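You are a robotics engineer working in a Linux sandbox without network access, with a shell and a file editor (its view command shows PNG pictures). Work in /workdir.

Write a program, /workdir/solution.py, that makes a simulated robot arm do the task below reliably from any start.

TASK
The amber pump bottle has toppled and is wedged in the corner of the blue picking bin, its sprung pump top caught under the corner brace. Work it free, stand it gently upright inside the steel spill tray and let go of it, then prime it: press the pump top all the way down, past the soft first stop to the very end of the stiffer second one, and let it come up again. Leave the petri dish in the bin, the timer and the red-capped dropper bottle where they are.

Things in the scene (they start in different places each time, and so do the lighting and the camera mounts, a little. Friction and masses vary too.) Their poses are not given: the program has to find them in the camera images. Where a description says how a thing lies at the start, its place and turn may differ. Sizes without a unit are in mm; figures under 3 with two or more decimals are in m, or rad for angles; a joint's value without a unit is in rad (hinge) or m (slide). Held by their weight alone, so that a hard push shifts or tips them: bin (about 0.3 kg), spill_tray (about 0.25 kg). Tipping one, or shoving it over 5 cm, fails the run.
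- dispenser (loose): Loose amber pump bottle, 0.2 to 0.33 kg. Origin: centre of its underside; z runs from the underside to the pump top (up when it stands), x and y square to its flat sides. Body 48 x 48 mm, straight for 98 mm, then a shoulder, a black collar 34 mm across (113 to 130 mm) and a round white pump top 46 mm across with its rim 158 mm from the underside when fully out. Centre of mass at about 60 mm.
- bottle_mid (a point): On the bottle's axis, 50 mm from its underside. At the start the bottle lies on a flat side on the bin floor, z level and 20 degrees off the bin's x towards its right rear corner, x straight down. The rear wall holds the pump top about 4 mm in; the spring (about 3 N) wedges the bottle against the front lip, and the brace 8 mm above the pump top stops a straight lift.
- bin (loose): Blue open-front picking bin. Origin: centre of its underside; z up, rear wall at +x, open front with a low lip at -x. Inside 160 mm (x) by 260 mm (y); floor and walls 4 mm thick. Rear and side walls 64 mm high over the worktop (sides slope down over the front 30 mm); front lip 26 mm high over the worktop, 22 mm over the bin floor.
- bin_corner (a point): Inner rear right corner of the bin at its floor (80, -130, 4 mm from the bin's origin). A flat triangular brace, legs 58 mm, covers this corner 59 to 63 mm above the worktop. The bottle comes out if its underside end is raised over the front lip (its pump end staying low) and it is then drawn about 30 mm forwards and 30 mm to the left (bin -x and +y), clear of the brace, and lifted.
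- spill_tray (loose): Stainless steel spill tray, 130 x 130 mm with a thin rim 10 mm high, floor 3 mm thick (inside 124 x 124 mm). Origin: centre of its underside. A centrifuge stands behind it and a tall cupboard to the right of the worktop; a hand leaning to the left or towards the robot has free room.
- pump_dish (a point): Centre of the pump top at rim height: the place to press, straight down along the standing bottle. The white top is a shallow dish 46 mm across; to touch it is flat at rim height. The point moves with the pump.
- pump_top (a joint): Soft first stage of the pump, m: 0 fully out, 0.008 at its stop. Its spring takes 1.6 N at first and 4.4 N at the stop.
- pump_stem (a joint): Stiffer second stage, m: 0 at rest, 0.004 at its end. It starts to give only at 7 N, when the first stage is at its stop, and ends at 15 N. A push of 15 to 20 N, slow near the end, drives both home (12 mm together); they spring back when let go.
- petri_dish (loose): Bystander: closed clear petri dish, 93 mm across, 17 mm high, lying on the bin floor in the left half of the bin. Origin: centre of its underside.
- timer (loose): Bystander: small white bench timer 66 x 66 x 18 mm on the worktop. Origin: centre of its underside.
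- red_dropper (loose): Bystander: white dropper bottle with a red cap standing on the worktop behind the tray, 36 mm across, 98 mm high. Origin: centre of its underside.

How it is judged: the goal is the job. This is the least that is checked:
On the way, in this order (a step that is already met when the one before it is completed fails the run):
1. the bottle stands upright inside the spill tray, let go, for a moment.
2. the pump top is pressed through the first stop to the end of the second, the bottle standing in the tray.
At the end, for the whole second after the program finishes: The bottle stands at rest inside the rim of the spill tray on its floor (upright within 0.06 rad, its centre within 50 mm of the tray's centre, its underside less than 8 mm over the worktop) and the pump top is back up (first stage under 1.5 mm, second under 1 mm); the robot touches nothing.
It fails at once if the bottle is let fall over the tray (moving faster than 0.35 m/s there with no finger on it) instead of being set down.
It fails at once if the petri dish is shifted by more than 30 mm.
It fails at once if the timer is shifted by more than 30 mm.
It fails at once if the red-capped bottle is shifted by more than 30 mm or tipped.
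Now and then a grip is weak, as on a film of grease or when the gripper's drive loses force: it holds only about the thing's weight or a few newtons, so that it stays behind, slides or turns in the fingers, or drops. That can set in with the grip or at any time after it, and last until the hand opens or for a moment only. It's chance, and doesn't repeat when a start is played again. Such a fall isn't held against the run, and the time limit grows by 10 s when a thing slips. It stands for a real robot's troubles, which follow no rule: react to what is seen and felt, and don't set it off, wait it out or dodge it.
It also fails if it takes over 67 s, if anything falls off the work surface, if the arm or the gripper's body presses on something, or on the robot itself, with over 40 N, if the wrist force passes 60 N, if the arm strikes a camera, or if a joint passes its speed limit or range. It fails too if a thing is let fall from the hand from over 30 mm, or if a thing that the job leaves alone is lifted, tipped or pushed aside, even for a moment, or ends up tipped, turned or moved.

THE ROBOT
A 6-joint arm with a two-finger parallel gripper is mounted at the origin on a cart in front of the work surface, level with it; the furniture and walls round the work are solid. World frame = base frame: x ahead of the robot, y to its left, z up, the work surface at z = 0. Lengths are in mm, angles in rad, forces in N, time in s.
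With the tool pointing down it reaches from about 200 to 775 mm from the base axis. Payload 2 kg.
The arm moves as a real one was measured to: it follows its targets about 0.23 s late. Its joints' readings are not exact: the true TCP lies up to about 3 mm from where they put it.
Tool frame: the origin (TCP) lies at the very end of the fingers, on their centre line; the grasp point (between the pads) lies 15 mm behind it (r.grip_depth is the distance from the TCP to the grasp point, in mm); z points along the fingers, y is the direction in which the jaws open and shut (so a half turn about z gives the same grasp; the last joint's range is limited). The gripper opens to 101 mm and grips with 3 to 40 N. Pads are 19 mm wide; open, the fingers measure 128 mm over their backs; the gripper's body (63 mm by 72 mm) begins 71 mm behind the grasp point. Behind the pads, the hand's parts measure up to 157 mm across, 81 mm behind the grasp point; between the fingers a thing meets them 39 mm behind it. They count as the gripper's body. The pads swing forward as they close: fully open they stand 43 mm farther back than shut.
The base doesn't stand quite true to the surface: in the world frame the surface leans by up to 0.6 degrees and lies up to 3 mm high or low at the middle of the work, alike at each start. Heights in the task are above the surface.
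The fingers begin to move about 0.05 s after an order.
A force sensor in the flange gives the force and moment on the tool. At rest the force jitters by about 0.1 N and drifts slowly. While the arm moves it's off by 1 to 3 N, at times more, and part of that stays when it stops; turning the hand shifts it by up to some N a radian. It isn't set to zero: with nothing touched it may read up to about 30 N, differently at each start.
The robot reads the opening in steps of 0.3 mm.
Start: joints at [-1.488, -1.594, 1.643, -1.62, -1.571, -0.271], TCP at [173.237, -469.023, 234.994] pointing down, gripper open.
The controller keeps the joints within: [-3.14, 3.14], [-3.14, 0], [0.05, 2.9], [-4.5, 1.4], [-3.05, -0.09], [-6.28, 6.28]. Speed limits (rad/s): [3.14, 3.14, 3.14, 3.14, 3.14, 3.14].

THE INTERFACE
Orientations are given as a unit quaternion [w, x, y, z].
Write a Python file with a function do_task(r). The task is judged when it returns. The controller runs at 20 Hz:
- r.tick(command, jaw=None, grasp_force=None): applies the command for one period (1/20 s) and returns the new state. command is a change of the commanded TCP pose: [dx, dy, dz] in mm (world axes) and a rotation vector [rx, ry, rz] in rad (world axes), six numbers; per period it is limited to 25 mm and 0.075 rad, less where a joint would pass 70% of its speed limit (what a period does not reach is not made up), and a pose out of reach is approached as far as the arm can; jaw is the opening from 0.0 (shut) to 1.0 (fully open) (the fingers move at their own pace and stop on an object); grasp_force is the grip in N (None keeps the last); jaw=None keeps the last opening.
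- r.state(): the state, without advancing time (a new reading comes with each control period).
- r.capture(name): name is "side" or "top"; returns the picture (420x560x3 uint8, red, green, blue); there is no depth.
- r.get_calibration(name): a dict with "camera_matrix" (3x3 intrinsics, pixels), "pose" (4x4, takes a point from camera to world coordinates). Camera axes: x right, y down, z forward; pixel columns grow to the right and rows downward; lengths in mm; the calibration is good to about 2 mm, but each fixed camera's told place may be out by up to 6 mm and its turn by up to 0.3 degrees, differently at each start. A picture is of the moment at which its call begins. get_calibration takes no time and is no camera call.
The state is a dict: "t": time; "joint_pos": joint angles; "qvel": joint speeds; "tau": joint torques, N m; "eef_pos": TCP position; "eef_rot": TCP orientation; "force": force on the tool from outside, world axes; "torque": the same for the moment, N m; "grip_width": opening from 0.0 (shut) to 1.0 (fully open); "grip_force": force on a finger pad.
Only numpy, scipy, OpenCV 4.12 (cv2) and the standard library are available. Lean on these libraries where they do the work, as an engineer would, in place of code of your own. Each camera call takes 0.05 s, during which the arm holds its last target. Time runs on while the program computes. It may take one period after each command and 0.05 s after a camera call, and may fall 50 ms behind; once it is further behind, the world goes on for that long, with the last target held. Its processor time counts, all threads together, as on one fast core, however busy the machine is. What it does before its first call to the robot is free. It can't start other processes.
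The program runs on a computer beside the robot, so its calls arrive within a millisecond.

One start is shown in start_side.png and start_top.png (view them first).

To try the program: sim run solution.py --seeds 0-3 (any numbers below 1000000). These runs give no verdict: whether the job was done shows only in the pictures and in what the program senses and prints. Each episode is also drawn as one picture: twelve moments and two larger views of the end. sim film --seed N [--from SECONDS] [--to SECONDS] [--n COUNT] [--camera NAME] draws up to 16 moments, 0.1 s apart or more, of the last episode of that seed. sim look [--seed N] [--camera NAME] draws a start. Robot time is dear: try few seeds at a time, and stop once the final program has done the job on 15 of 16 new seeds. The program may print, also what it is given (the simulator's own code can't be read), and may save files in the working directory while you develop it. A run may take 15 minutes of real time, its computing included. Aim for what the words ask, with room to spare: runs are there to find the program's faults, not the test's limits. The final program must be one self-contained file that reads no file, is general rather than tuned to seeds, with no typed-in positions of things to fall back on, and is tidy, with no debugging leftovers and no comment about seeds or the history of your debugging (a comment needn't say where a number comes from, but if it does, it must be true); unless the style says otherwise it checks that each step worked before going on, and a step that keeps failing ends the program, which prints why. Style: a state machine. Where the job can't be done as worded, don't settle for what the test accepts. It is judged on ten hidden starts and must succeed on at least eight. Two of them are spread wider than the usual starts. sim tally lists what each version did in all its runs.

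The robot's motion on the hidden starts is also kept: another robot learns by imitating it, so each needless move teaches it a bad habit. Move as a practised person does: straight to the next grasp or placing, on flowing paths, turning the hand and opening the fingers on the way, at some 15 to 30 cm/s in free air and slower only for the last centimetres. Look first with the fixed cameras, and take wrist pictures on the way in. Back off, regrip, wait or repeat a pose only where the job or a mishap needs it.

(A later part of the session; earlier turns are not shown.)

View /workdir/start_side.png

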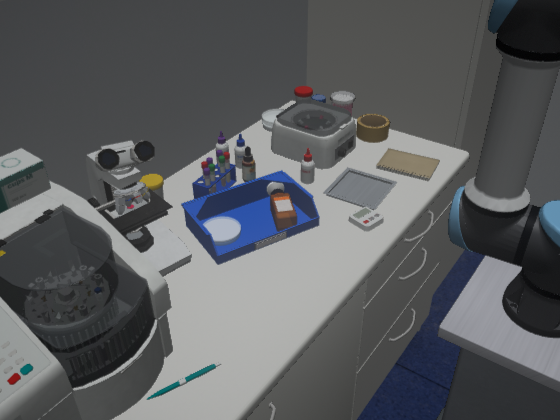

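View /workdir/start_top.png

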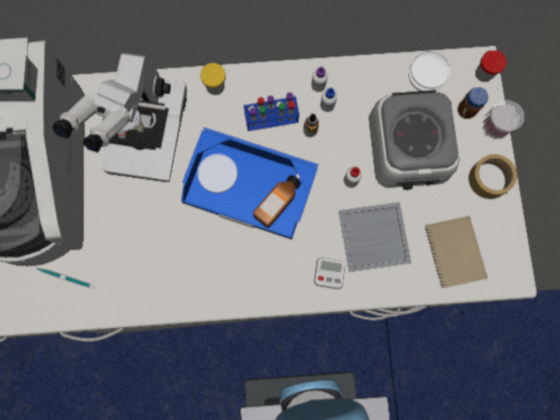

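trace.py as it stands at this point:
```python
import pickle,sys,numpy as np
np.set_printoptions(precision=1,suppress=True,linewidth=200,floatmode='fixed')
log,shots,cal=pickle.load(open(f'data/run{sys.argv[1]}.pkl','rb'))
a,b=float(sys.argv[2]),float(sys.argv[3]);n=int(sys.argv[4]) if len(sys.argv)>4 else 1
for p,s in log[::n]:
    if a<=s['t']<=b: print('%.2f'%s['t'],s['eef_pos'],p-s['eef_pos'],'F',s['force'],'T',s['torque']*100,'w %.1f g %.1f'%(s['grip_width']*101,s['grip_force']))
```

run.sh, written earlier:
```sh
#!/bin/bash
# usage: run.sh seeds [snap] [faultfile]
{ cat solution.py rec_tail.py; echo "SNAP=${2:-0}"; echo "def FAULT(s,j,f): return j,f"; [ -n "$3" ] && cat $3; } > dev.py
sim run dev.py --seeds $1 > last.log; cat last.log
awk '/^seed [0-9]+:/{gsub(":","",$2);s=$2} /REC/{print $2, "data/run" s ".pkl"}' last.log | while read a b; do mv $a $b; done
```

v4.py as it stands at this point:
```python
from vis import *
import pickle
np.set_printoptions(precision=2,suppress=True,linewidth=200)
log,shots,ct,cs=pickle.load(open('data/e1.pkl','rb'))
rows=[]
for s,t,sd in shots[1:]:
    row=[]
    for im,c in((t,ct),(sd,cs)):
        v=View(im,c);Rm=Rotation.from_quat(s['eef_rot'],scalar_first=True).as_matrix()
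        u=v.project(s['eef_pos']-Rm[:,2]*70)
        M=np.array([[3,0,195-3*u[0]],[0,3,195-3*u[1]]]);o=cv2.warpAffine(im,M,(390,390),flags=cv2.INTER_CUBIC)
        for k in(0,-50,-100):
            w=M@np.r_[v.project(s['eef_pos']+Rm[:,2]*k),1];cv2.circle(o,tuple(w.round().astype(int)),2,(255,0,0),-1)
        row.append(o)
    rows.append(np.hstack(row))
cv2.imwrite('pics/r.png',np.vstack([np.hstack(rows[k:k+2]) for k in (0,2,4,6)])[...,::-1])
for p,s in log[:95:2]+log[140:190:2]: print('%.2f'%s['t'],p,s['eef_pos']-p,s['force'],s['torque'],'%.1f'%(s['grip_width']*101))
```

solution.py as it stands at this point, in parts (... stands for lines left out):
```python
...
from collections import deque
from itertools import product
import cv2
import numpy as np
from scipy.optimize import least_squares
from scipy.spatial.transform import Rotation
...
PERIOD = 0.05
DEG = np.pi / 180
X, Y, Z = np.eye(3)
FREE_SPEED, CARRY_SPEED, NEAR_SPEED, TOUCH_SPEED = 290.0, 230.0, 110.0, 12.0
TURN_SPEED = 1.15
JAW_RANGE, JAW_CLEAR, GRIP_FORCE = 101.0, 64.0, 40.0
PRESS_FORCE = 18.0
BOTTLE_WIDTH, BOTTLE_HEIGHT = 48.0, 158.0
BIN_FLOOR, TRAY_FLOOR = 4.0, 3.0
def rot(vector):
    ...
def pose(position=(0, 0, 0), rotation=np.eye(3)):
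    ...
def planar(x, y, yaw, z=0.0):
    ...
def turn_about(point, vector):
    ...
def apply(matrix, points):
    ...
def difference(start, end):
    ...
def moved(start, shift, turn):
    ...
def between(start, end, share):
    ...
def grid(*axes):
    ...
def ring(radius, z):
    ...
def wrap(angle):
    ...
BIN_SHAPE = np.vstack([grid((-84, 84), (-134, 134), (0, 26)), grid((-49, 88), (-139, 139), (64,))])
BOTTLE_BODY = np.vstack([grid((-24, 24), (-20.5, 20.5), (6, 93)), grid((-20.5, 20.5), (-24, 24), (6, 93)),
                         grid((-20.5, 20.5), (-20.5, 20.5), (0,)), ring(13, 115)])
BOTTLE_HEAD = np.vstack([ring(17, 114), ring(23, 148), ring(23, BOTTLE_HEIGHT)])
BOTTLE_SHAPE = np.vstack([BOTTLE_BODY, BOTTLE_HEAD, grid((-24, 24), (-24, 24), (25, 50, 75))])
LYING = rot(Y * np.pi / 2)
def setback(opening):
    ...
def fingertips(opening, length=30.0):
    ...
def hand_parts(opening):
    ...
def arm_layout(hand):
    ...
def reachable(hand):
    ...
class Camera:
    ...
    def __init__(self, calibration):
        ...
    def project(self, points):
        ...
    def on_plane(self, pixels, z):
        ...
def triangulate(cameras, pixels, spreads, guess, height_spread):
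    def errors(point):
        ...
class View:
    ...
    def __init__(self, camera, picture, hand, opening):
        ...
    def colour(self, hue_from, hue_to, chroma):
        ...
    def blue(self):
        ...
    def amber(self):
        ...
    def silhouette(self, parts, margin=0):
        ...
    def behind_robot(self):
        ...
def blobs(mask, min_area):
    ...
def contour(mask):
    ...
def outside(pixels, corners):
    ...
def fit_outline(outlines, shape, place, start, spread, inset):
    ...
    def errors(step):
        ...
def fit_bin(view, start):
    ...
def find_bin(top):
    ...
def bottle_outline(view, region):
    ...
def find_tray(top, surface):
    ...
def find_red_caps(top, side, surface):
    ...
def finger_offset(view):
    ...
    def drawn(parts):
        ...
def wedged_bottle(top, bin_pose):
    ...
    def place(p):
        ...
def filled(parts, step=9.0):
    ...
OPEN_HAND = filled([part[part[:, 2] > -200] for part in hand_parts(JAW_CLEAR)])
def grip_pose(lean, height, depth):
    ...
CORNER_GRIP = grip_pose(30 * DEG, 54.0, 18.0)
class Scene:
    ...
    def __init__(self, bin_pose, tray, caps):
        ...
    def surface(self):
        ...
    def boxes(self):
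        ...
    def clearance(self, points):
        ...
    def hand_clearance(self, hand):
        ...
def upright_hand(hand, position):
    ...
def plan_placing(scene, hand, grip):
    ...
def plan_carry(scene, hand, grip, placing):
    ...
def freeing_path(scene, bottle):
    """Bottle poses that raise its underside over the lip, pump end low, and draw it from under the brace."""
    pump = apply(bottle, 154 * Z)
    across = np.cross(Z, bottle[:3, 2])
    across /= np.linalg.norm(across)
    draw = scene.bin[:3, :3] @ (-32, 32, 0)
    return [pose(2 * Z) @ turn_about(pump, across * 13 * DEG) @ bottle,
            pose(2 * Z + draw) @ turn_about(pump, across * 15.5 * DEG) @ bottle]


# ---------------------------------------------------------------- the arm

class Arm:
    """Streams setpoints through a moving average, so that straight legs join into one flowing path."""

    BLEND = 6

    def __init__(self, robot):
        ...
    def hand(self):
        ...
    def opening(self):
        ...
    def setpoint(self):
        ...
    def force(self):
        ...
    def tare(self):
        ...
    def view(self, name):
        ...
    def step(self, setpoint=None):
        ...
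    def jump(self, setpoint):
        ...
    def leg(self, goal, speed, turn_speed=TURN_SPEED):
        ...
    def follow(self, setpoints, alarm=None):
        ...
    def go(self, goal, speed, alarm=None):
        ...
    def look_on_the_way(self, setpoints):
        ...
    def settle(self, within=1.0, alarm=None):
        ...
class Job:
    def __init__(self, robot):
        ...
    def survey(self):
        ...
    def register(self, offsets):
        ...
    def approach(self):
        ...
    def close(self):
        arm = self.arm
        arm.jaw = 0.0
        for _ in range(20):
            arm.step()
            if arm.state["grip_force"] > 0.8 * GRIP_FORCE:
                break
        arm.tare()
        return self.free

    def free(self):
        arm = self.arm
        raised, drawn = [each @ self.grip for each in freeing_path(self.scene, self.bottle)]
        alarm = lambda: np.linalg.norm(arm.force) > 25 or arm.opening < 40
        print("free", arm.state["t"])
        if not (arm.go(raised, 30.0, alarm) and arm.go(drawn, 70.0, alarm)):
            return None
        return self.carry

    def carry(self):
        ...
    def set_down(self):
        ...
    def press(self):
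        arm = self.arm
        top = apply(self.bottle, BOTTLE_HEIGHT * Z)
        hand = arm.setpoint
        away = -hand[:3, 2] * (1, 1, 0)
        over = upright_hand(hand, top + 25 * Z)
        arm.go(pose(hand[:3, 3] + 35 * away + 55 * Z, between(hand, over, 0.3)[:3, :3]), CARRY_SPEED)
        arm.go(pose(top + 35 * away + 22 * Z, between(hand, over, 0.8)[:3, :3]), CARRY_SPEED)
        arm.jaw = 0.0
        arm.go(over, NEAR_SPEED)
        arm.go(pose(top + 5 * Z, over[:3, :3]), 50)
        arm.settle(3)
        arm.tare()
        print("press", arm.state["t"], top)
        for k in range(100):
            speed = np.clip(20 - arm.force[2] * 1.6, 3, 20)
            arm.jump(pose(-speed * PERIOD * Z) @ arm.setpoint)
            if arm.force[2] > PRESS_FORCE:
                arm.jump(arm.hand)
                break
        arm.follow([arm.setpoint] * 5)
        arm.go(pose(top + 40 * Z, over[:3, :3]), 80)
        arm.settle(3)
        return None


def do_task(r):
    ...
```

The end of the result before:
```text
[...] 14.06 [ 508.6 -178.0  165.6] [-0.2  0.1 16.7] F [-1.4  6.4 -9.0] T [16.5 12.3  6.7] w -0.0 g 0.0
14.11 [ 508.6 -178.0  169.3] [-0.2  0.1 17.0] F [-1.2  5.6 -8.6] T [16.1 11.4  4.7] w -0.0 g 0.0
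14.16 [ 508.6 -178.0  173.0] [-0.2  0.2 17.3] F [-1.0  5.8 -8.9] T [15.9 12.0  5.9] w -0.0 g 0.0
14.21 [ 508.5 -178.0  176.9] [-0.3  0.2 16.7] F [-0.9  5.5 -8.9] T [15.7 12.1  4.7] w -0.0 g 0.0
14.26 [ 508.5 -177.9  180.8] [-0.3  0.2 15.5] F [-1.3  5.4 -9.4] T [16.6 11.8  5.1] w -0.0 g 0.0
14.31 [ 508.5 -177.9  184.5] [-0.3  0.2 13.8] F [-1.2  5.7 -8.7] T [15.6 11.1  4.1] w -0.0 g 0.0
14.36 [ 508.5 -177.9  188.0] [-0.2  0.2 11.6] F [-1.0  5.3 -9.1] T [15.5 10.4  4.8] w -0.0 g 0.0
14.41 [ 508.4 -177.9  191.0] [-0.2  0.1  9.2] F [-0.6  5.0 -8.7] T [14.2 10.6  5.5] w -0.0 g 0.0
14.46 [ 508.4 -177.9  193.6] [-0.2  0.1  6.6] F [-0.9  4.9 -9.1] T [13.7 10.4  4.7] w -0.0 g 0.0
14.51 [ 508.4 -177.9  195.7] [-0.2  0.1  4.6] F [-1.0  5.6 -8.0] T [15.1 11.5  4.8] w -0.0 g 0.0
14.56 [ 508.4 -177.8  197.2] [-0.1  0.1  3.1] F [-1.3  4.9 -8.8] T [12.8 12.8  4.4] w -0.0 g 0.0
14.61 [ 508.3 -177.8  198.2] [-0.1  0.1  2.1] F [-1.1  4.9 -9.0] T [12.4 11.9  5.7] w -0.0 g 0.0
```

```bash
cd /workdir; cat > audit.py <<'E'
from solution import *
import pickle,sys
np.set_printoptions(precision=1,suppress=True,linewidth=200)
def hp(s): return pose(s['eef_pos'],Rotation.from_quat(s['eef_rot'],scalar_first=True).as_matrix())
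def load(seed):
    log,shots,cal=pickle.load(open(f'data/run{seed}.pkl','rb'))
    cams={n:Camera(c) for n,c in cal.items()}
    return log,[(n,s['t'],View(cams[n],im,hp(s),s['grip_width']*101)) for n,s,im in shots]
def dish(v,B):
    m=(v.silhouette([apply(B,grid((-78,78),(-20,128),(20,)))])&(v.image[...,0]>120)&(v.chroma<40)).astype('u1')
    return v.camera.on_plane(blobs(m,100)[0][1],20)[:2]
if __name__=='__main__':
  for seed in sys.argv[1:]:
    log,vs=load(seed)
    tops=[v for n,t,v in vs if n=='top'];a=find_bin(tops[0]);b=fit_bin(tops[-1],a);b=fit_bin(tops[-1],b)
    R=planar(*a)[:2,:2]
    print(seed,'bin shift',(b-a)[:2]@R,'yaw %.1f'%((b-a)[2]/DEG),'dish',(dish(tops[-1],planar(*b))-dish(tops[0],planar(*a)))@R)
E
python3 audit.py 0; sim film --seed 0 --from 3.9 --to 6.3 --n 16 --camera side
```

```text
0 bin shift [ 7.  -3.6] yaw 2.2 dish [ 3.7 -2.6]
picture: /workdir/pics/part_0_0.png
```

View /workdir/pics/part_0_0.png

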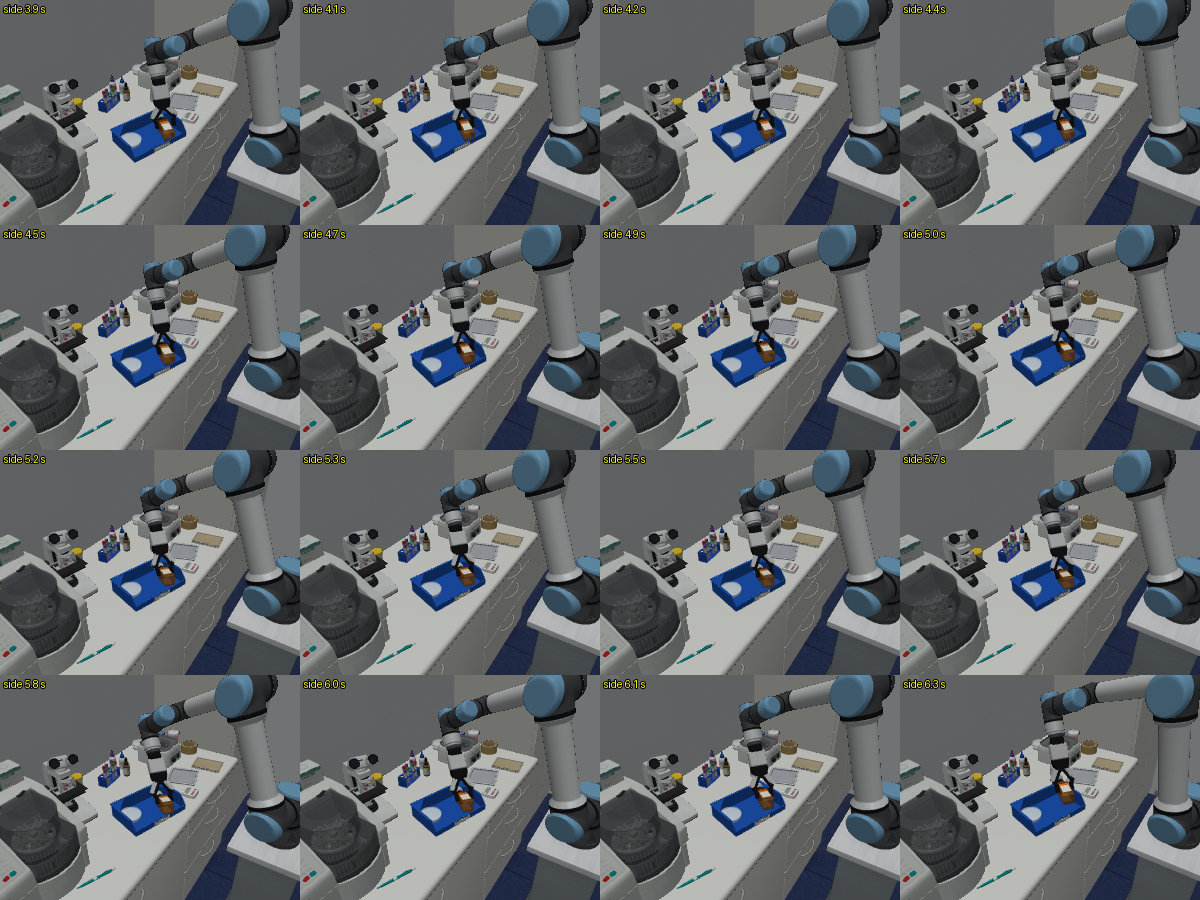

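```bash
cd /workdir; python3 - <<'E'
s=open('solution.py').read()
a=s.index('    draw = scene.bin[:3, :3] @ (-32');b=s.index('# ---------------------------------------------------------------- the arm')
s=s[:a]+'''    draw = scene.bin[:3, :3] @ (-30, 30, 0)
    return [pose(2 * Z + share * draw) @ turn_about(pump, -Z * swing * DEG) @ turn_about(pump, across * tilt * DEG) @ bottle
            for swing, tilt, share in ((13, 10, 0), (13, 14, 0.15), (13, 15.5, 1))]


'''+s[b:]
s=s.replace('''        arm.jaw = 0.0
        for _ in range(20):
            arm.step()
            if arm.state["grip_force"] > 0.8 * GRIP_FORCE:
                break
''','''        arm.jaw, arm.grip_force = 0.0, 10.0
        for _ in range(20):
            arm.step()
            if arm.state["grip_force"] > 5:
                break
        arm.grip_force = GRIP_FORCE
        arm.step()
''')
s=s.replace('raised, drawn = [','raised, clear, drawn = [').replace('arm.go(raised, 30.0, alarm) and','arm.go(raised, 35.0, alarm) and arm.go(clear, 50.0, alarm) and')
open('solution.py','w').write(s)
E
./run.sh 0-3;python3 audit.py 0 1 2 3; python3 trace.py 0 3.8 5.8
```

```text
seed 0: ran (16.15 s)
  peaks (forces smoothed over 0.04 s; joint_speed as a share of its limit): {'wrist_N': 20.11, 'joint_speed': 0.68}
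  printed:
    register [None, None] [-3.6  1.8 -1.1] surface -1.1424213522908246
    [(array([-0.75, -0.75]), 0.6963900923728943), (array([-1.5 ,  1.25]), 0.8464764952659607)]
    register [array([ 0.03422348, -2.44926638]), array([-0.49546969,  3.73003955])] [-2.2 -2.   2.8] surface 1.6499600562048364
    free 4.05
    carry 5.7 [451.31289051 149.07565922 151.64996006] [ 508.35424198 -177.77908486  135.10947793] [ 0.5566704  -0.66341395 -0.5       ]
    down 9.5 -2.3933284157791093
    press 11.7 [ 508.2195695  -177.75182203  160.25625173]
    REC data/r673277527.pkl
seed 1: ran (15.65 s)
  peaks (forces smoothed over 0.04 s; joint_speed as a share of its limit): {'wrist_N': 19.0, 'joint_speed': 0.68}
  printed:
    register [None, None] [-0.4 -2.8  0.9] surface 0.8715654857051263
    [(array([-2.25,  1.  ]), 0.7644139528274536), (array([-0.5 ,  1.25]), 0.8092048168182373)]
    register [array([-3.49802028,  0.90449601]), array([ 0.31924991, -0.59604473])] [ 2.1 -5.3 -0.4] surface 0.5200003782330462
    free 3.9
    carry 5.55 [526.52260267  37.67372443 150.52000038] [ 501.75786177 -183.74329356  133.97951826] [ 0.5566704  -0.66341395 -0.5       ]
    down 9.05 -0.366739921734613
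    press 11.25 [ 501.64669022 -183.66912351  161.15315546]
    REC data/r755931002.pkl
seed 2: ran (15.8 s)
  peaks (forces smoothed over 0.04 s; joint_speed as a share of its limit): {'wrist_N': 19.73, 'joint_speed': 0.67}
  printed:
    register [None, None] [ 0.3  2.3 -0.7] surface -0.6981760934473122
    [(array([-1.25, -3.25]), 0.7187477350234985), (array([-3.5,  0. ]), 0.7913806438446045)]
    register [array([-0.2251033 , -3.19113101]), array([-4.13069986,  1.42512586])] [-8.  -2.7  1.3] surface 0.5733978854984763
    free 4.05
    carry 5.7 [544.97647121  83.9390015  150.57339789] [ 528.96838131 -163.79557312  134.03291576] [ 0.5566704  -0.66341395 -0.5       ]
    down 9.25 -1.675381157837009
    press 11.45 [ 528.85628936 -163.71791287  159.89795035]
    REC data/r495633608.pkl
seed 3: ran (15.9 s, 0.05 s of it while the program computed)
  peaks (forces smoothed over 0.04 s; joint_speed as a share of its limit): {'wrist_N': 20.27, 'joint_speed': 0.68}
  printed:
    register [None, None] [ 0.9 -0.6  0.3] surface 0.33482454393815075
    [(array([ 2.5 , -1.75]), 0.718826413154602), (array([ 0.25, -1.75]), 0.8036336898803711)]
    register [array([ 2.24576155, -1.32225429]), array([ 0.07390474, -2.5554306 ])] [-3.7  5.9 -0.3] surface 0.06502525609685961
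    free 4.05
    carry 5.7 [547.75410605  76.72696932 150.06502526] [ 512.87302928 -190.97370967  133.52454313] [ 0.5566704  -0.66341395 -0.5       ]
    down 9.15 -0.2901491789535555
    press 11.35 [ 512.76048532 -190.91765381  160.77472704]
    REC data/r397286753.pkl
seed 0 drawn, picture: /workdir/pics/film_30_0.png
seed 1 drawn, picture: /workdir/pics/film_30_1.png
seed 2 drawn, picture: /workdir/pics/film_30_2.png
seed 3 drawn, picture: /workdir/pics/film_30_3.png
4 run
0 bin shift [ 5.5 -4.1] yaw 1.1 dish [ 3.9 -3.7]
1 bin shift [ 5.2 -3.6] yaw 1.5 dish [ 3.  -3.4]
2 bin shift [ 4.8 -3.2] yaw 1.6 dish [ 2.6 -2.8]
3 bin shift [ 4.7 -2.7] yaw 1.8 dish [ 2.2 -2.8]
3.80 [449.7  97.5  31.4] [ 0.0  0.0 -1.9] F [-2.3  4.2 -4.1] T [-49.4 -65.4   1.3] w 64.0 g 0.0
3.85 [449.7  97.5  30.7] [ 0.0  0.0 -1.2] F [-2.4  4.2 -3.8] T [-51.3 -62.6   0.9] w 64.0 g 0.0
3.90 [449.7  97.5  30.3] [ 0.0 -0.0 -0.8] F [-2.3  4.0 -4.4] T [-50.1 -63.3   1.7] w 58.9 g 0.0
3.95 [449.7  97.5  30.0] [ 0.0 -0.0 -0.5] F [-2.5  4.6 -4.2] T [-50.4 -61.9   1.8] w 52.6 g 0.0
4.00 [449.8  97.6  29.9] [-0.1 -0.1 -0.4] F [-4.0  4.0  0.7] T [-12.8   5.8   8.6] w 47.8 g 11.2
4.05 [450.0  97.5  30.1] [-0.2  0.0 -0.6] F [-2.9  3.3  6.1] T [22.0 64.9 14.1] w 47.2 g 37.5
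4.10 [450.0  97.5  30.1] [-0.0  0.2 -0.4] F [-3.2  3.2  7.6] T [33.7 89.6 17.9] w 47.2 g 37.7
4.15 [450.0  97.5  30.1] [ 0.3  0.4 -0.1] F [-3.7  3.6  7.8] T [28.5 93.9 26.1] w 47.2 g 37.7
4.20 [450.0  97.5  30.1] [0.8 0.9 0.5] F [-3.9  2.9  6.8] T [ 6.5 96.8 43.4] w 47.2 g 37.6
4.25 [450.0  97.6  30.2] [1.4 1.3 1.2] F [-3.6  3.2  3.3] T [-19.8  53.5  38.1] w 47.2 g 37.4
4.30 [450.2  97.8  30.3] [2.1 1.8 2.0] F [-3.5  4.4 -2.3] T [-46.6 -13.1  20.5] w 47.2 g 38.5
4.35 [450.4  98.2  30.5] [2.9 2.2 2.9] F [-3.9  4.5 -5.6] T [-58.3 -49.1  13.0] w 47.2 g 39.1
4.40 [450.8  98.6  30.9] [3.4 2.6 3.6] F [-3.9  5.2 -6.2] T [-62.9 -71.1   8.1] w 47.2 g 39.3
4.45 [451.4  99.2  31.5] [3.8 2.9 4.1] F [-2.6  5.3 -6.7] T [-63.0 -79.8   6.4] w 47.2 g 39.4
4.50 [452.2  99.8  32.3] [4.1 3.1 4.4] F [-2.3  4.9 -6.1] T [-66.4 -83.9   5.0] w 47.2 g 39.4
4.55 [453.0 100.5  33.2] [4.3 3.2 4.7] F [-2.0  5.6 -6.4] T [-68.3 -86.1   3.7] w 47.2 g 39.4
4.60 [453.9 101.2  34.1] [4.4 3.3 4.8] F [-2.0  5.3 -6.5] T [-75.5 -89.1   3.4] w 47.2 g 39.5
4.65 [454.8 101.9  35.1] [4.5 3.4 4.9] F [-2.0  5.0 -6.9] T [-80.1 -90.4   2.6] w 47.2 g 39.5
4.70 [455.7 102.7  36.2] [4.6 3.4 5.0] F [-2.2  5.0 -6.1] T [-82.2 -93.5   0.1] w 47.2 g 39.5
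4.75 [456.7 103.5  37.2] [4.6 3.5 5.1] F [-1.8  4.2 -6.3] T [-86.9 -96.3   0.3] w 47.2 g 39.5
4.80 [457.7 104.3  38.3] [4.6 3.5 5.1] F [-1.7  5.0 -7.0] T [-88.8 -94.9  -1.1] w 47.2 g 39.5
4.85 [458.6 105.1  39.4] [4.6 3.5 5.1] F [-1.2  4.3 -6.7] T [-88.4 -96.8  -1.7] w 47.2 g 39.5
4.90 [459.6 105.9  40.5] [4.6 3.5 5.1] F [-1.0  5.0 -6.3] T [-89.9 -94.1  -2.2] w 47.2 g 39.5
4.95 [460.6 106.7  41.6] [4.6 3.5 5.1] F [-0.9  5.3 -6.4] T [-91.9 -93.2  -3.3] w 47.2 g 39.5
5.00 [461.6 107.6  42.7] [4.4 3.6 5.2] F [-1.1  4.7 -5.8] T [-94.8 -89.8  -1.0] w 47.2 g 39.5
5.05 [462.6 108.4  43.8] [4.0 3.7 5.4] F [-0.8  4.7 -5.4] T [-95.4 -90.1  -2.5] w 47.2 g 39.5
5.10 [463.5 109.2  45.0] [3.3 3.8 5.7] F [-1.5  4.5 -5.8] T [-104.3  -83.7    3.0] w 47.2 g 39.5
5.15 [464.3 110.0  46.2] [2.6 4.0 6.1] F [-1.7  4.1 -5.8] T [-111.1  -88.3    0.9] w 47.2 g 39.5
5.20 [465.0 110.9  47.4] [1.5 4.5 6.2] F [-0.5  3.5 -5.6] T [-119.1  -97.5   -1.1] w 47.2 g 39.5
5.25 [465.5 111.8  48.8] [0.3 5.4 6.2] F [-0.0  2.8 -5.1] T [-123.1 -101.5   -2.6] w 47.2 g 39.6
5.30 [465.8 112.9  50.1] [-0.9  6.3  5.8] F [ 1.1  4.2 -5.7] T [-124.3 -105.9   -4.6] w 47.2 g 39.6
5.35 [465.8 114.1  51.4] [-1.9  7.5  5.3] F [ 0.6  4.4 -4.3] T [-127.0 -104.7   -3.1] w 47.2 g 39.6
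5.40 [465.6 115.6  52.6] [-2.9  8.6  4.5] F [ 0.4  4.2 -5.6] T [-130.6 -105.9   -3.8] w 47.2 g 39.6
5.45 [465.1 117.2  53.7] [-3.8  9.9  3.7] F [ 0.6  3.4 -4.4] T [-132.0 -109.3   -3.4] w 47.2 g 39.6
5.50 [464.4 119.3  54.7] [-4.4 10.8  3.0] F [ 0.4  3.3 -5.2] T [-134.4 -109.9   -5.4] w 47.2 g 39.6
5.55 [463.6 121.4  55.4] [-4.9 11.5  2.4] F [ 1.0  3.9 -3.8] T [-135.4 -109.9   -4.2] w 47.2 g 39.6
5.60 [462.6 123.9  56.1] [-5.2 12.0  2.1] F [ 0.3  3.7 -4.4] T [-135.8 -108.8   -4.8] w 47.2 g 39.6
5.65 [461.5 126.5  56.6] [-5.5 12.4  1.8] F [ 0.2  3.7 -4.1] T [-135.5 -108.9   -3.6] w 47.2 g 39.6
5.70 [460.3 129.2  57.0] [-5.6 12.6  1.6] F [ 0.8  3.4 -4.6] T [-139.5 -111.9   -5.5] w 47.2 g 39.6
5.75 [459.0 132.0  57.4] [-5.5 12.2  2.8] F [ 1.2  3.5 -4.1] T [-135.9 -110.4   -5.7] w 47.2 g 39.6
5.80 [457.8 134.8  57.8] [-5.1 11.4  5.4] F [ 0.9  4.0 -4.8] T [-139.2 -112.7   -4.2] w 47.2 g 39.6
```

```bash
cd /workdir; python3 - <<'E'
s=open('solution.py').read()
a=s.index('    draw = scene.bin[:3, :3] @ (-30');b=s.index('# ---------------------------------------------------------------- the arm')
s=s[:a]+'''    swung = turn_about(pump, -13 * DEG * Z)
    return [pose(scene.bin[:3, :3] @ shift) @ swung @ turn_about(pump, across * tilt * DEG) @ bottle
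            for tilt, shift in ((10, (-7, 5, 2)), (14, (-12, 10, 2)), (15.5, (-32, 30, 2)))]


'''+s[b:]
open('solution.py','w').write(s)
E
./run.sh 5-6; ./run.sh 8-8 8;python3 audit.py 5 6 8
cat > strip.py <<'E'
from audit import *
log,vs=load(sys.argv[1]);a,b=float(sys.argv[2]),float(sys.argv[3])
rows={'top':[],'side':[]}
for n,t,v in vs:
    if a<=t<=b:
        u=v.camera.project(v.hand[:3,3]).round();z=2.5
        im=v.image.copy();m=v.behind_robot();im[(m-cv2.erode(m,np.ones((2,2))))>0]=(0,255,0)
        o=cv2.warpAffine(im,np.array([[z,0,150-z*u[0]],[0,z,150-z*u[1]]]),(300,300),flags=cv2.INTER_LINEAR);cv2.putText(o,'%.1f'%t,(3,16),0,.6,(255,0,0),2);rows[n].append(o)
n=min(map(len,rows.values()));c=[np.vstack(p) for p in zip(rows['top'],rows['side'])];c+=[c[0]*0]*(-len(c)%6)
cv2.imwrite('pics/r.png',np.vstack([np.hstack(c[k:k+6]) for k in range(0,len(c),6)])[...,::-1])
E
python3 strip.py 8 6.2 14.6
```

View /workdir/pics/r.png

```text
seed 5: ran (16.35 s)
  peaks (forces smoothed over 0.04 s; joint_speed as a share of its limit): {'wrist_N': 20.59, 'joint_speed': 0.66}
  printed:
    register [None, None] [-0.1 -0.8  0.2] surface 0.21785330744898346
    [(array([-0.25, -0.75]), 0.6971251368522644), (array([-0.75,  0.75]), 0.8270381093025208)]
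    register [array([-0.57976007, -0.75934914]), array([-0.57542334,  0.35588657])] [-1.7 -0.8  1.8] surface 2.002823605271942
    free 4.3
    carry 5.85 [483.02052874 212.61208569 152.00282361] [629.7014872  -79.68474147 135.46234148] [ 0.75      -0.4330127 -0.5      ]
    down 9.5 -0.8330604125544312
    press 11.7 [629.5894478  -79.65413128 162.16957662]
    REC data/r259758567.pkl
seed 6: ran (15.85 s)
  peaks (forces smoothed over 0.04 s; joint_speed as a share of its limit): {'wrist_N': 19.87, 'joint_speed': 0.66}
  printed:
    register [None, None] [ 1.2 -0.6  0.4] surface 0.3734915551839251
    [(array([ 0., -1.]), 0.7724725008010864), (array([-0.5 ,  0.25]), 0.8127999305725098)]
    register [array([-0.31173721, -0.46198308]), array([-0.79551755, -0.6217402 ])] [-1.9 -0.1  1. ] surface 1.3895417163554953
    free 4.0
    carry 5.55 [466.64875608 111.41851485 151.38954172] [635.35837597 -85.4516375  134.84905959] [ 0.81379768 -0.29619813 -0.5       ]
    down 9.0 -0.05394662752394197
    press 11.2 [635.26894896 -85.41480908 162.33530517]
    REC data/r584037147.pkl
seed 5 drawn, picture: /workdir/pics/film_32_5.png
seed 6 drawn, picture: /workdir/pics/film_32_6.png
2 run
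seed 8: ran (19.1 s)
  peaks (forces smoothed over 0.04 s; joint_speed as a share of its limit): {'wrist_N': 20.35, 'joint_speed': 0.65}
  printed:
    register [None, None] [ 0.2 -1.7  0.5] surface 0.5439795419618996
    [(array([ 2.5 , -1.25]), 0.7664369940757751), (array([ 1.25, -0.5 ]), 0.7442570924758911)]
    register [array([ 1.79798947, -1.05096514]), array([ 1.52033423, -1.63616593])] [-1.8  6.1  2.1] surface 2.683738361905231
    free 5.05
    carry 7.0 [554.19197279 134.89275592 142.68373836] [517.46798061 -75.27909273 116.14325624] [ 0.66341395 -0.5566704  -0.5       ]
    down 11.0 0.49619246717771404
    press 13.75 [517.33434968 -75.28776898 164.17950046]
    REC data/r441311484.pkl
seed 8 drawn, picture: /workdir/pics/film_33_8.png
1 run
5 bin shift [ 0.8 -0.8] yaw 0.7 dish [-0.3 -0.6]
6 bin shift [ 0.9 -0.7] yaw 0.7 dish [ 0.1 -0.4]
8 bin shift [ 1.2 -0.3] yaw 0.6 dish [ 0.1 -0.3]
```

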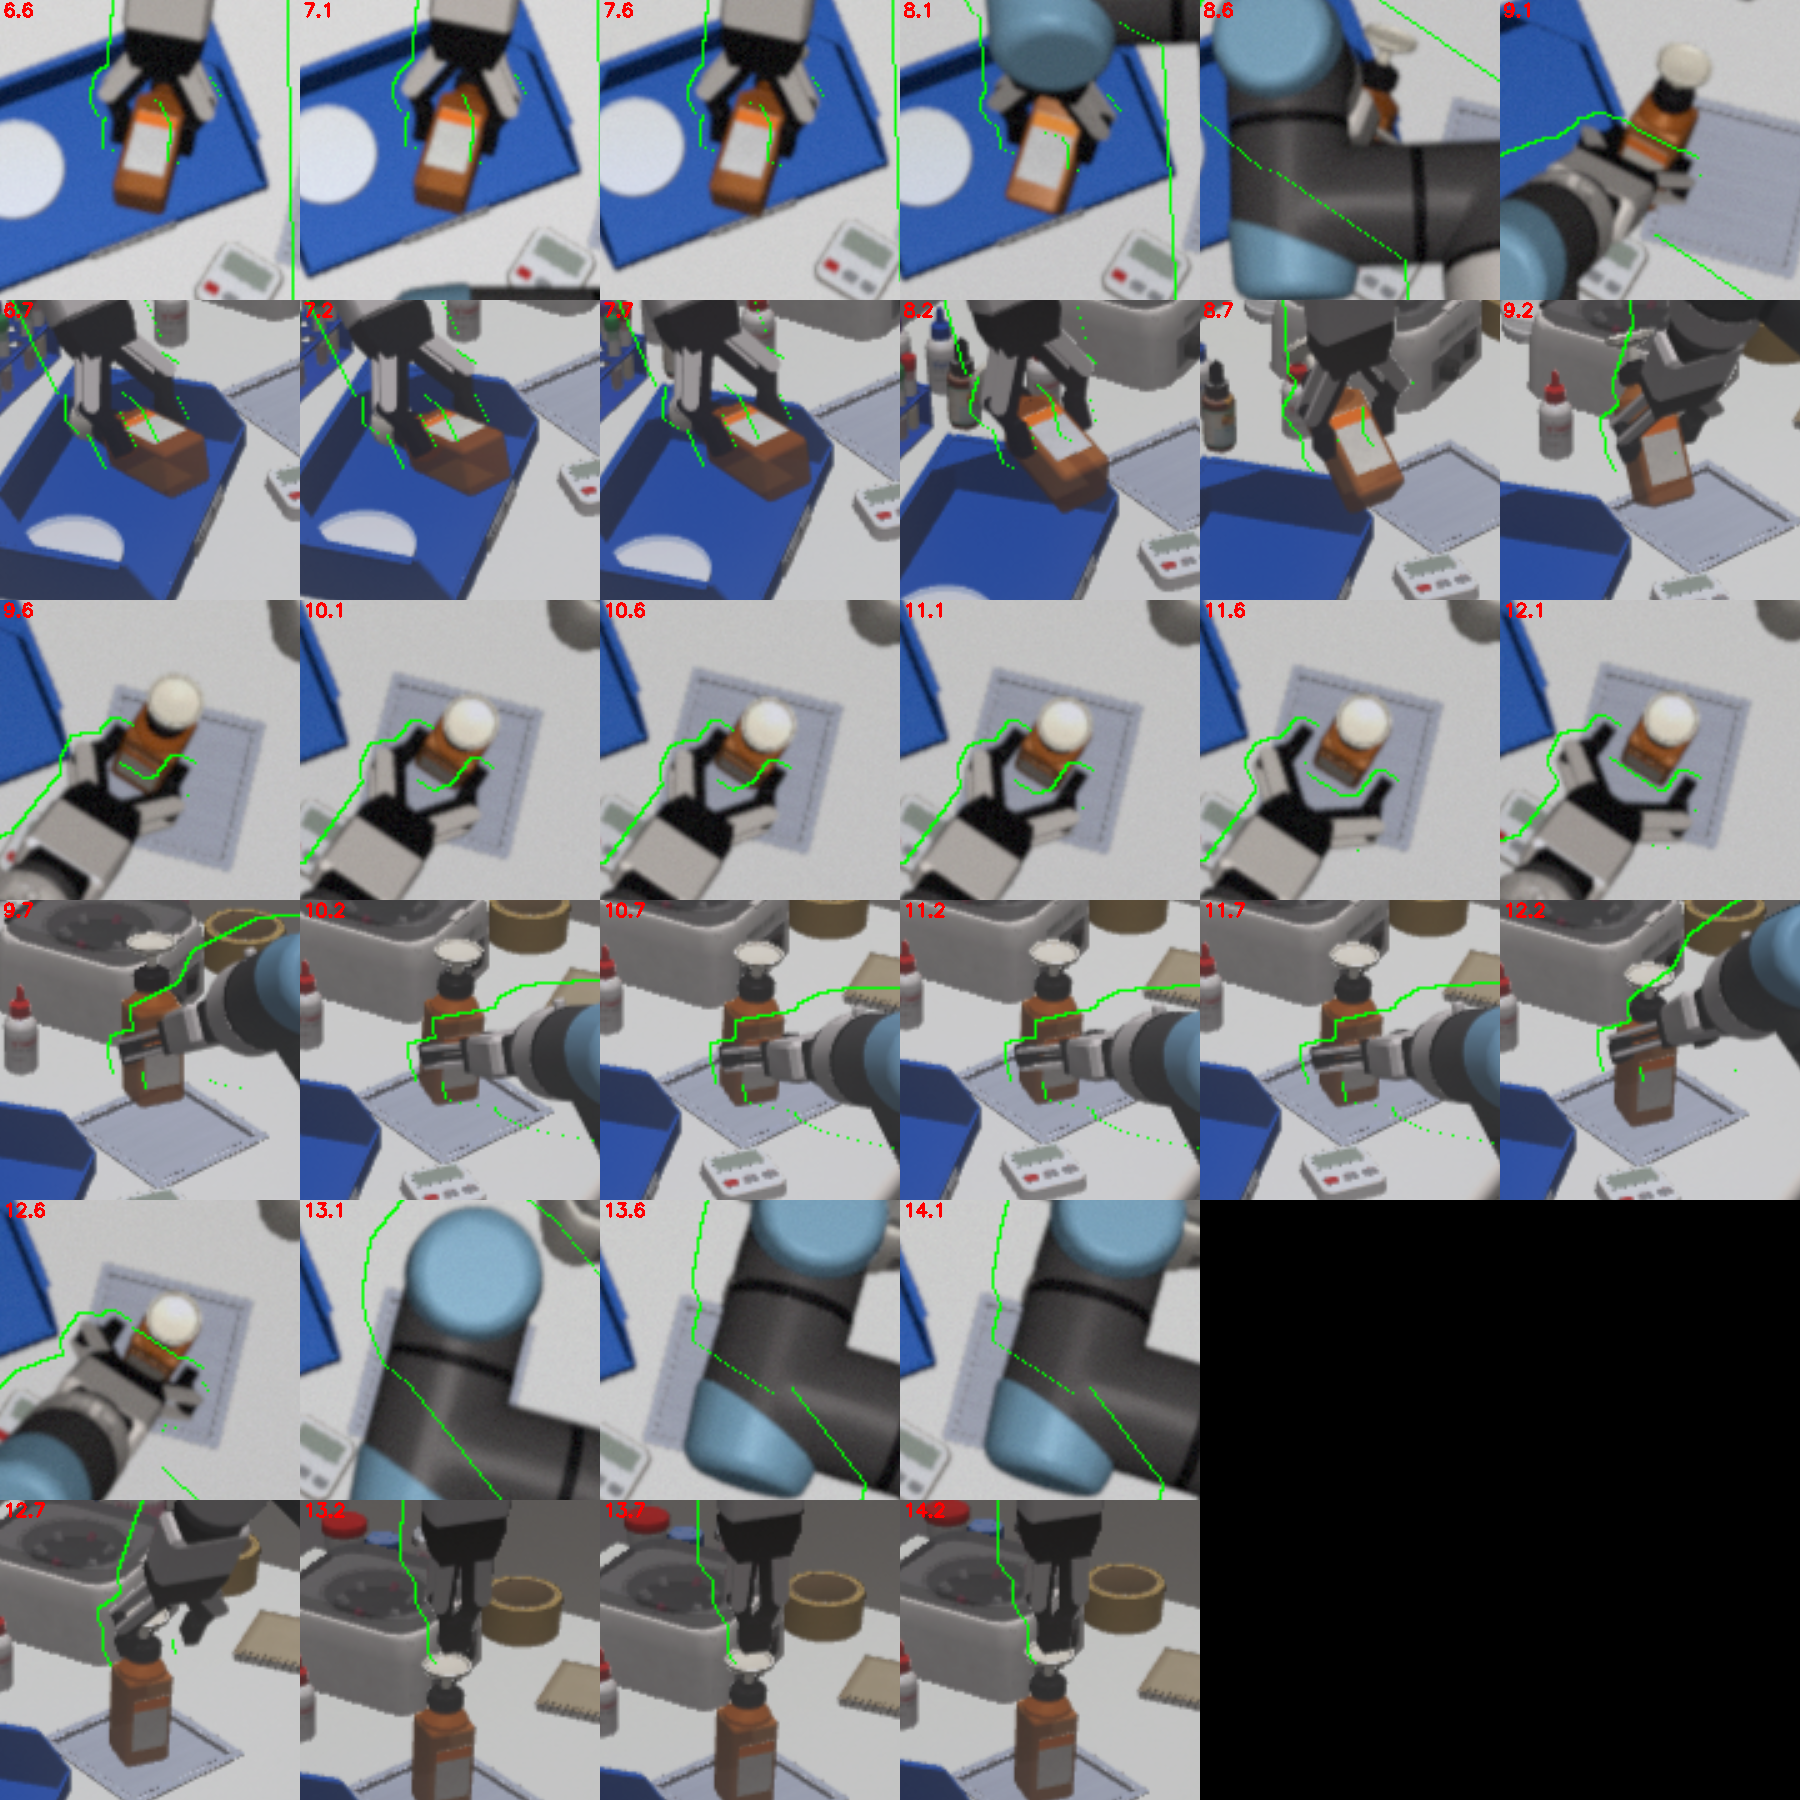

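```bash
cd /workdir; cat > t5.py <<'E'
from audit import *
def maps(top):
    cell, size, half = 3.0, 300, 24
    centre = top.camera.on_plane(np.array(top.value.shape[::-1]) / 2, 0)
    grey = cv2.merge([top.image[..., 0].astype('f4'), np.minimum(top.chroma, 60).astype(np.float32)])
    out=[]
    for yaw in np.arange(0, 90, 5) * DEG:
        to_world = planar(*centre[:2], yaw,  10) @ np.array([[cell, 0, -cell * size / 2], [0, cell, -cell * size / 2], [0, 0, 0], [0, 0, 1]])
        red, chroma = cv2.split(cv2.warpPerspective(grey, top.camera.matrix @ to_world, (size, size),flags=cv2.INTER_LINEAR | cv2.WARP_INVERSE_MAP))
        sides = []
        for axis, sign in product((0, 1), (1, -1)):
            step = np.clip(np.roll(red, -sign, axis) - np.roll(red, sign, axis), -25, 25)
            sides.append(np.roll(cv2.blur(step, (2 * half - 5, 1) if axis == 0 else (1, 2 * half - 5)), -sign * half, axis))
        old=(np.min(sides,0)+np.mean(sides,0))/2-np.maximum(cv2.blur(chroma,(43,43))-25,0)
        m=cv2.blur(red,(34,34));sd=np.sqrt(np.maximum(cv2.blur(red*red,(34,34))-m*m,0))
        sides=np.maximum(sides,0)
        new=np.sort(sides,0)[:3].mean(0)-np.maximum(cv2.blur(chroma,(43,43))-25,0)-np.maximum(sd-6,0)
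        g=np.stack(np.meshgrid(np.arange(size),np.arange(size)),-1)@to_world[:2,:2].T+to_world[:2,2]
        out.append((old,new,sd,m,cv2.blur(chroma,(43,43)),g))
    return [np.array(x) for x in zip(*out)]
for i in range(24):
    d=pickle.load(open(f'data/s{i}.pkl','rb'))
    t=View(Camera(d['top_cal']),d['top'],hp(d['s']),101);old,new,sd,m,ch,g=maps(t);o=[]
    for s in(old,new):
        k=np.unravel_index(s.argmax(),s.shape);far=np.where(np.linalg.norm(g-g[k],axis=-1)>40,s,-99);k2=np.unravel_index(far.argmax(),s.shape);o+=[g[k],np.r_[s[k],far[k2]],g[k2]]
    print(i,*o,np.r_[sd[k],m[k],ch[k]])
for seed in (0,1,2,3,5,6):
    log,vs=load(seed);B=planar(*find_bin(vs[0][2]));sc=Scene(B,None,[])
    f=np.array([s['force'] for _,s in log]);print(seed,'f0',f[0],'f range',f.min(0),f.max(0),'qmin',np.min([s['joint_pos'] for _,s in log],0),np.max([s['joint_pos'] for _,s in log],0),'wrist1 z',min(arm_layout(hp(s))[1][2][2] for _,s in log).round())
sc=Scene(pose(),None,[]);b=planar(-72,-53.3,-20*DEG,28)@pose(rotation=LYING)
print('corner clearance',sc.hand_clearance(b@CORNER_GRIP),len(OPEN_HAND),[ (sc.clearance(apply(b@CORNER_GRIP,filled([p],3)))) for p in hand_parts(64)])
E
python3 t5.py
```

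```text
0 [ 514.1 -177.5] [23.   9.1] [ 73.6 -31.8] [ 517.3 -178. ] [23.2 11. ] [69.6 12.6] [  2.1 149.4  10.2]
1 [ 500.  -175.6] [25.  9.] [833.3 406.5] [ 500.  -175.6] [25.   9.7] [33.1 88.8] [  1.8 130.6  19.5]
2 [ 536.5 -163.3] [24.7  9. ] [821.3 376.2] [ 536.5 -163.3] [24.7  9. ] [50.5 95.6] [  1.9 145.9   7.3]
3 [ 515.5 -196.2] [23.5  9. ] [49.9 48.8] [ 515.5 -196.2] [23.4 11.2] [47.8 50.9] [  3.  156.3   9.1]
4 [ 518.7 -149.9] [25.   8.6] [ 771.7 -305.2] [ 518.7 -149.9] [25.  10.7] [71.2 40.7] [  2.1 130.3  12.9]
5 [631.4 -78.1] [25.   9.3] [ 779.5 -310. ] [631.4 -78.1] [25.   9.1] [58.9 42.7] [  1.9 131.1  12.5]
6 [635.9 -84.7] [23.7  9. ] [ 458.4 -367.1] [635.9 -84.7] [23.7 11. ] [43.1 88.5] [  2.4 147.8  10.5]
7 [ 523.4 -128.4] [25.   9.4] [836.2 398. ] [ 523.4 -128.4] [25.  10.8] [ 49.5 -70.1] [  2.2 127.3   6.3]
8 [519.  -79.6] [25.   9.6] [842.3 -31.2] [519.  -79.6] [25.   9.9] [60.9 34.8] [  2.  143.8  17.4]
9 [ 538.1 -183.3] [25.   9.8] [ 458.2 -310.4] [ 538.1 -183.3] [25.   9.9] [61.6 67.6] [  1.9 135.5  12.7]
10 [ 546.1 -178.6] [19.6 10.2] [838.2 400.9] [ 546.1 -178.6] [22.1 11.7] [50.2 70.6] [  2.  139.1  20.8]
11 [ 420.7 -163.7] [15.6  8.7] [ 721.7 -312. ] [ 420.7 -163.7] [19.  10.8] [67.1 49.8] [  2.9 156.7   9.4]
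12 [ 526.6 -180.3] [24.8  8.6] [840.1 -23. ] [ 526.6 -180.3] [24.8 10.3] [58.7 43. ] [  2.6 144.2   9. ]
13 [ 471.2 -168.1] [23.7  8.7] [ 789.1 -308.3] [ 471.2 -168.1] [24. 11.] [ 62.8 199.1] [  2.1 148.9   8.2]
14 [ 498.8 -172.3] [24.7  9.1] [ 780.8 -302.6] [ 498.8 -172.3] [24.8 10.9] [69.4  8.5] [  2.4 140.1  13.8]
15 [ 516.3 -165.1] [25.  9.] [ 784.1 -306.1] [ 516.3 -165.1] [25.  10.1] [ 68.1 -34.6] [  1.7 147.7   8.4]
16 [ 417.9 -196.5] [20.8 10.1] [ 446.1 -329.5] [ 417.6 -199.5] [22.6  9. ] [43.3 96.2] [  1.7 138.    9.4]
17 [543.6 -92.1] [25.   8.8] [ 451.2 -361.3] [543.6 -92.1] [25. 11.] [ 51.8 -85.4] [  2.3 133.3  10.6]
18 [ 487.7 -180.9] [24.8  8.8] [ 71.7 202.9] [ 488. -178.] [24.9  8.7] [58.2 63.9] [  2.2 142.6  14.6]
19 [ 508.3 -158.3] [24.8  9. ] [ 784.9 -299.2] [ 508.3 -158.3] [24.8  9.7] [65.1 49.7] [  2.1 139.7   5.8]
20 [ 520.4 -128.5] [24.1 10.8] [833.6 365.5] [ 520.4 -128.5] [24.1 12. ] [ 59.6 -68.6] [  2.4 144.6  10.7]
21 [ 480.5 -152.1] [25.   9.3] [ 787.3 -284.8] [ 480.5 -152.1] [25.  10.9] [78.9 -6.7] [  1.7 127.2   8.3]
22 [ 421.9 -222.6] [24.3  9.3] [71.3 45.2] [ 421.9 -222.6] [24.6 10.7] [71.4  0.6] [  2.3 142.5  13.5]
23 [ 501.5 -192.4] [22.3  9.5] [839.7 391.8] [ 501.5 -192.4] [22.5 11.3] [46.6 65.9] [  2.  152.3  14.2]
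0 f0 [ 3.   5.3 -8.7] f range [ -4.9   0.  -19.5] [ 3.1  7.4 11.5] qmin [-1.5 -1.7  1.6 -4.1 -2.1 -0.3] [-0.2 -1.   2.6 -1.3 -1.1  0.7] wrist1 z 136.0
1 f0 [ 0.7 -5.4 -2.2] f range [ -4.1  -5.7 -12.9] [ 6.7  4.3 17.6] qmin [-1.5 -1.7  1.  -4.1 -2.  -0.3] [-0.2 -0.8  2.6 -1.  -1.5  0.4] wrist1 z 137.0
2 f0 [-0.3 -1.7 -7.5] f range [ -3.1  -3.1 -13.7] [ 1.9  1.3 12.4] qmin [-1.5 -1.7  1.3 -4.  -2.1 -0.3] [-0.2 -0.9  2.5 -1.2 -1.2  0.7] wrist1 z 138.0
3 f0 [2.6 0.  0.9] f range [-1.5 -2.2 -4.2] [ 3.3  2.8 20.5] qmin [-1.5 -1.7  1.3 -4.1 -2.  -0.3] [-0.3 -0.9  2.5 -1.2 -1.2  0.6] wrist1 z 136.0
5 f0 [ 0.7 -6.3 -1.1] f range [ -7.  -12.7 -12.7] [ 6.8 -4.4 19.1] qmin [-1.5 -1.7  1.3 -4.  -1.9 -0.3] [ 0.  -0.9  2.4 -1.2 -1.3  0.5] wrist1 z 135.0
6 f0 [-2.3  7.1  0.5] f range [-10.9   4.2  -6.1] [-2.3  8.8 21. ] qmin [-1.5 -1.6  1.3 -4.  -1.7 -0.3] [-0.1 -0.9  2.4 -1.2 -1.4  0.2] wrist1 z 134.0
corner clearance 1.2068227465864112 943 [np.float64(5.995109861536653), 40.0, np.float64(1.2068227465864112), 40.0, np.float64(22.39145112482481)]
```

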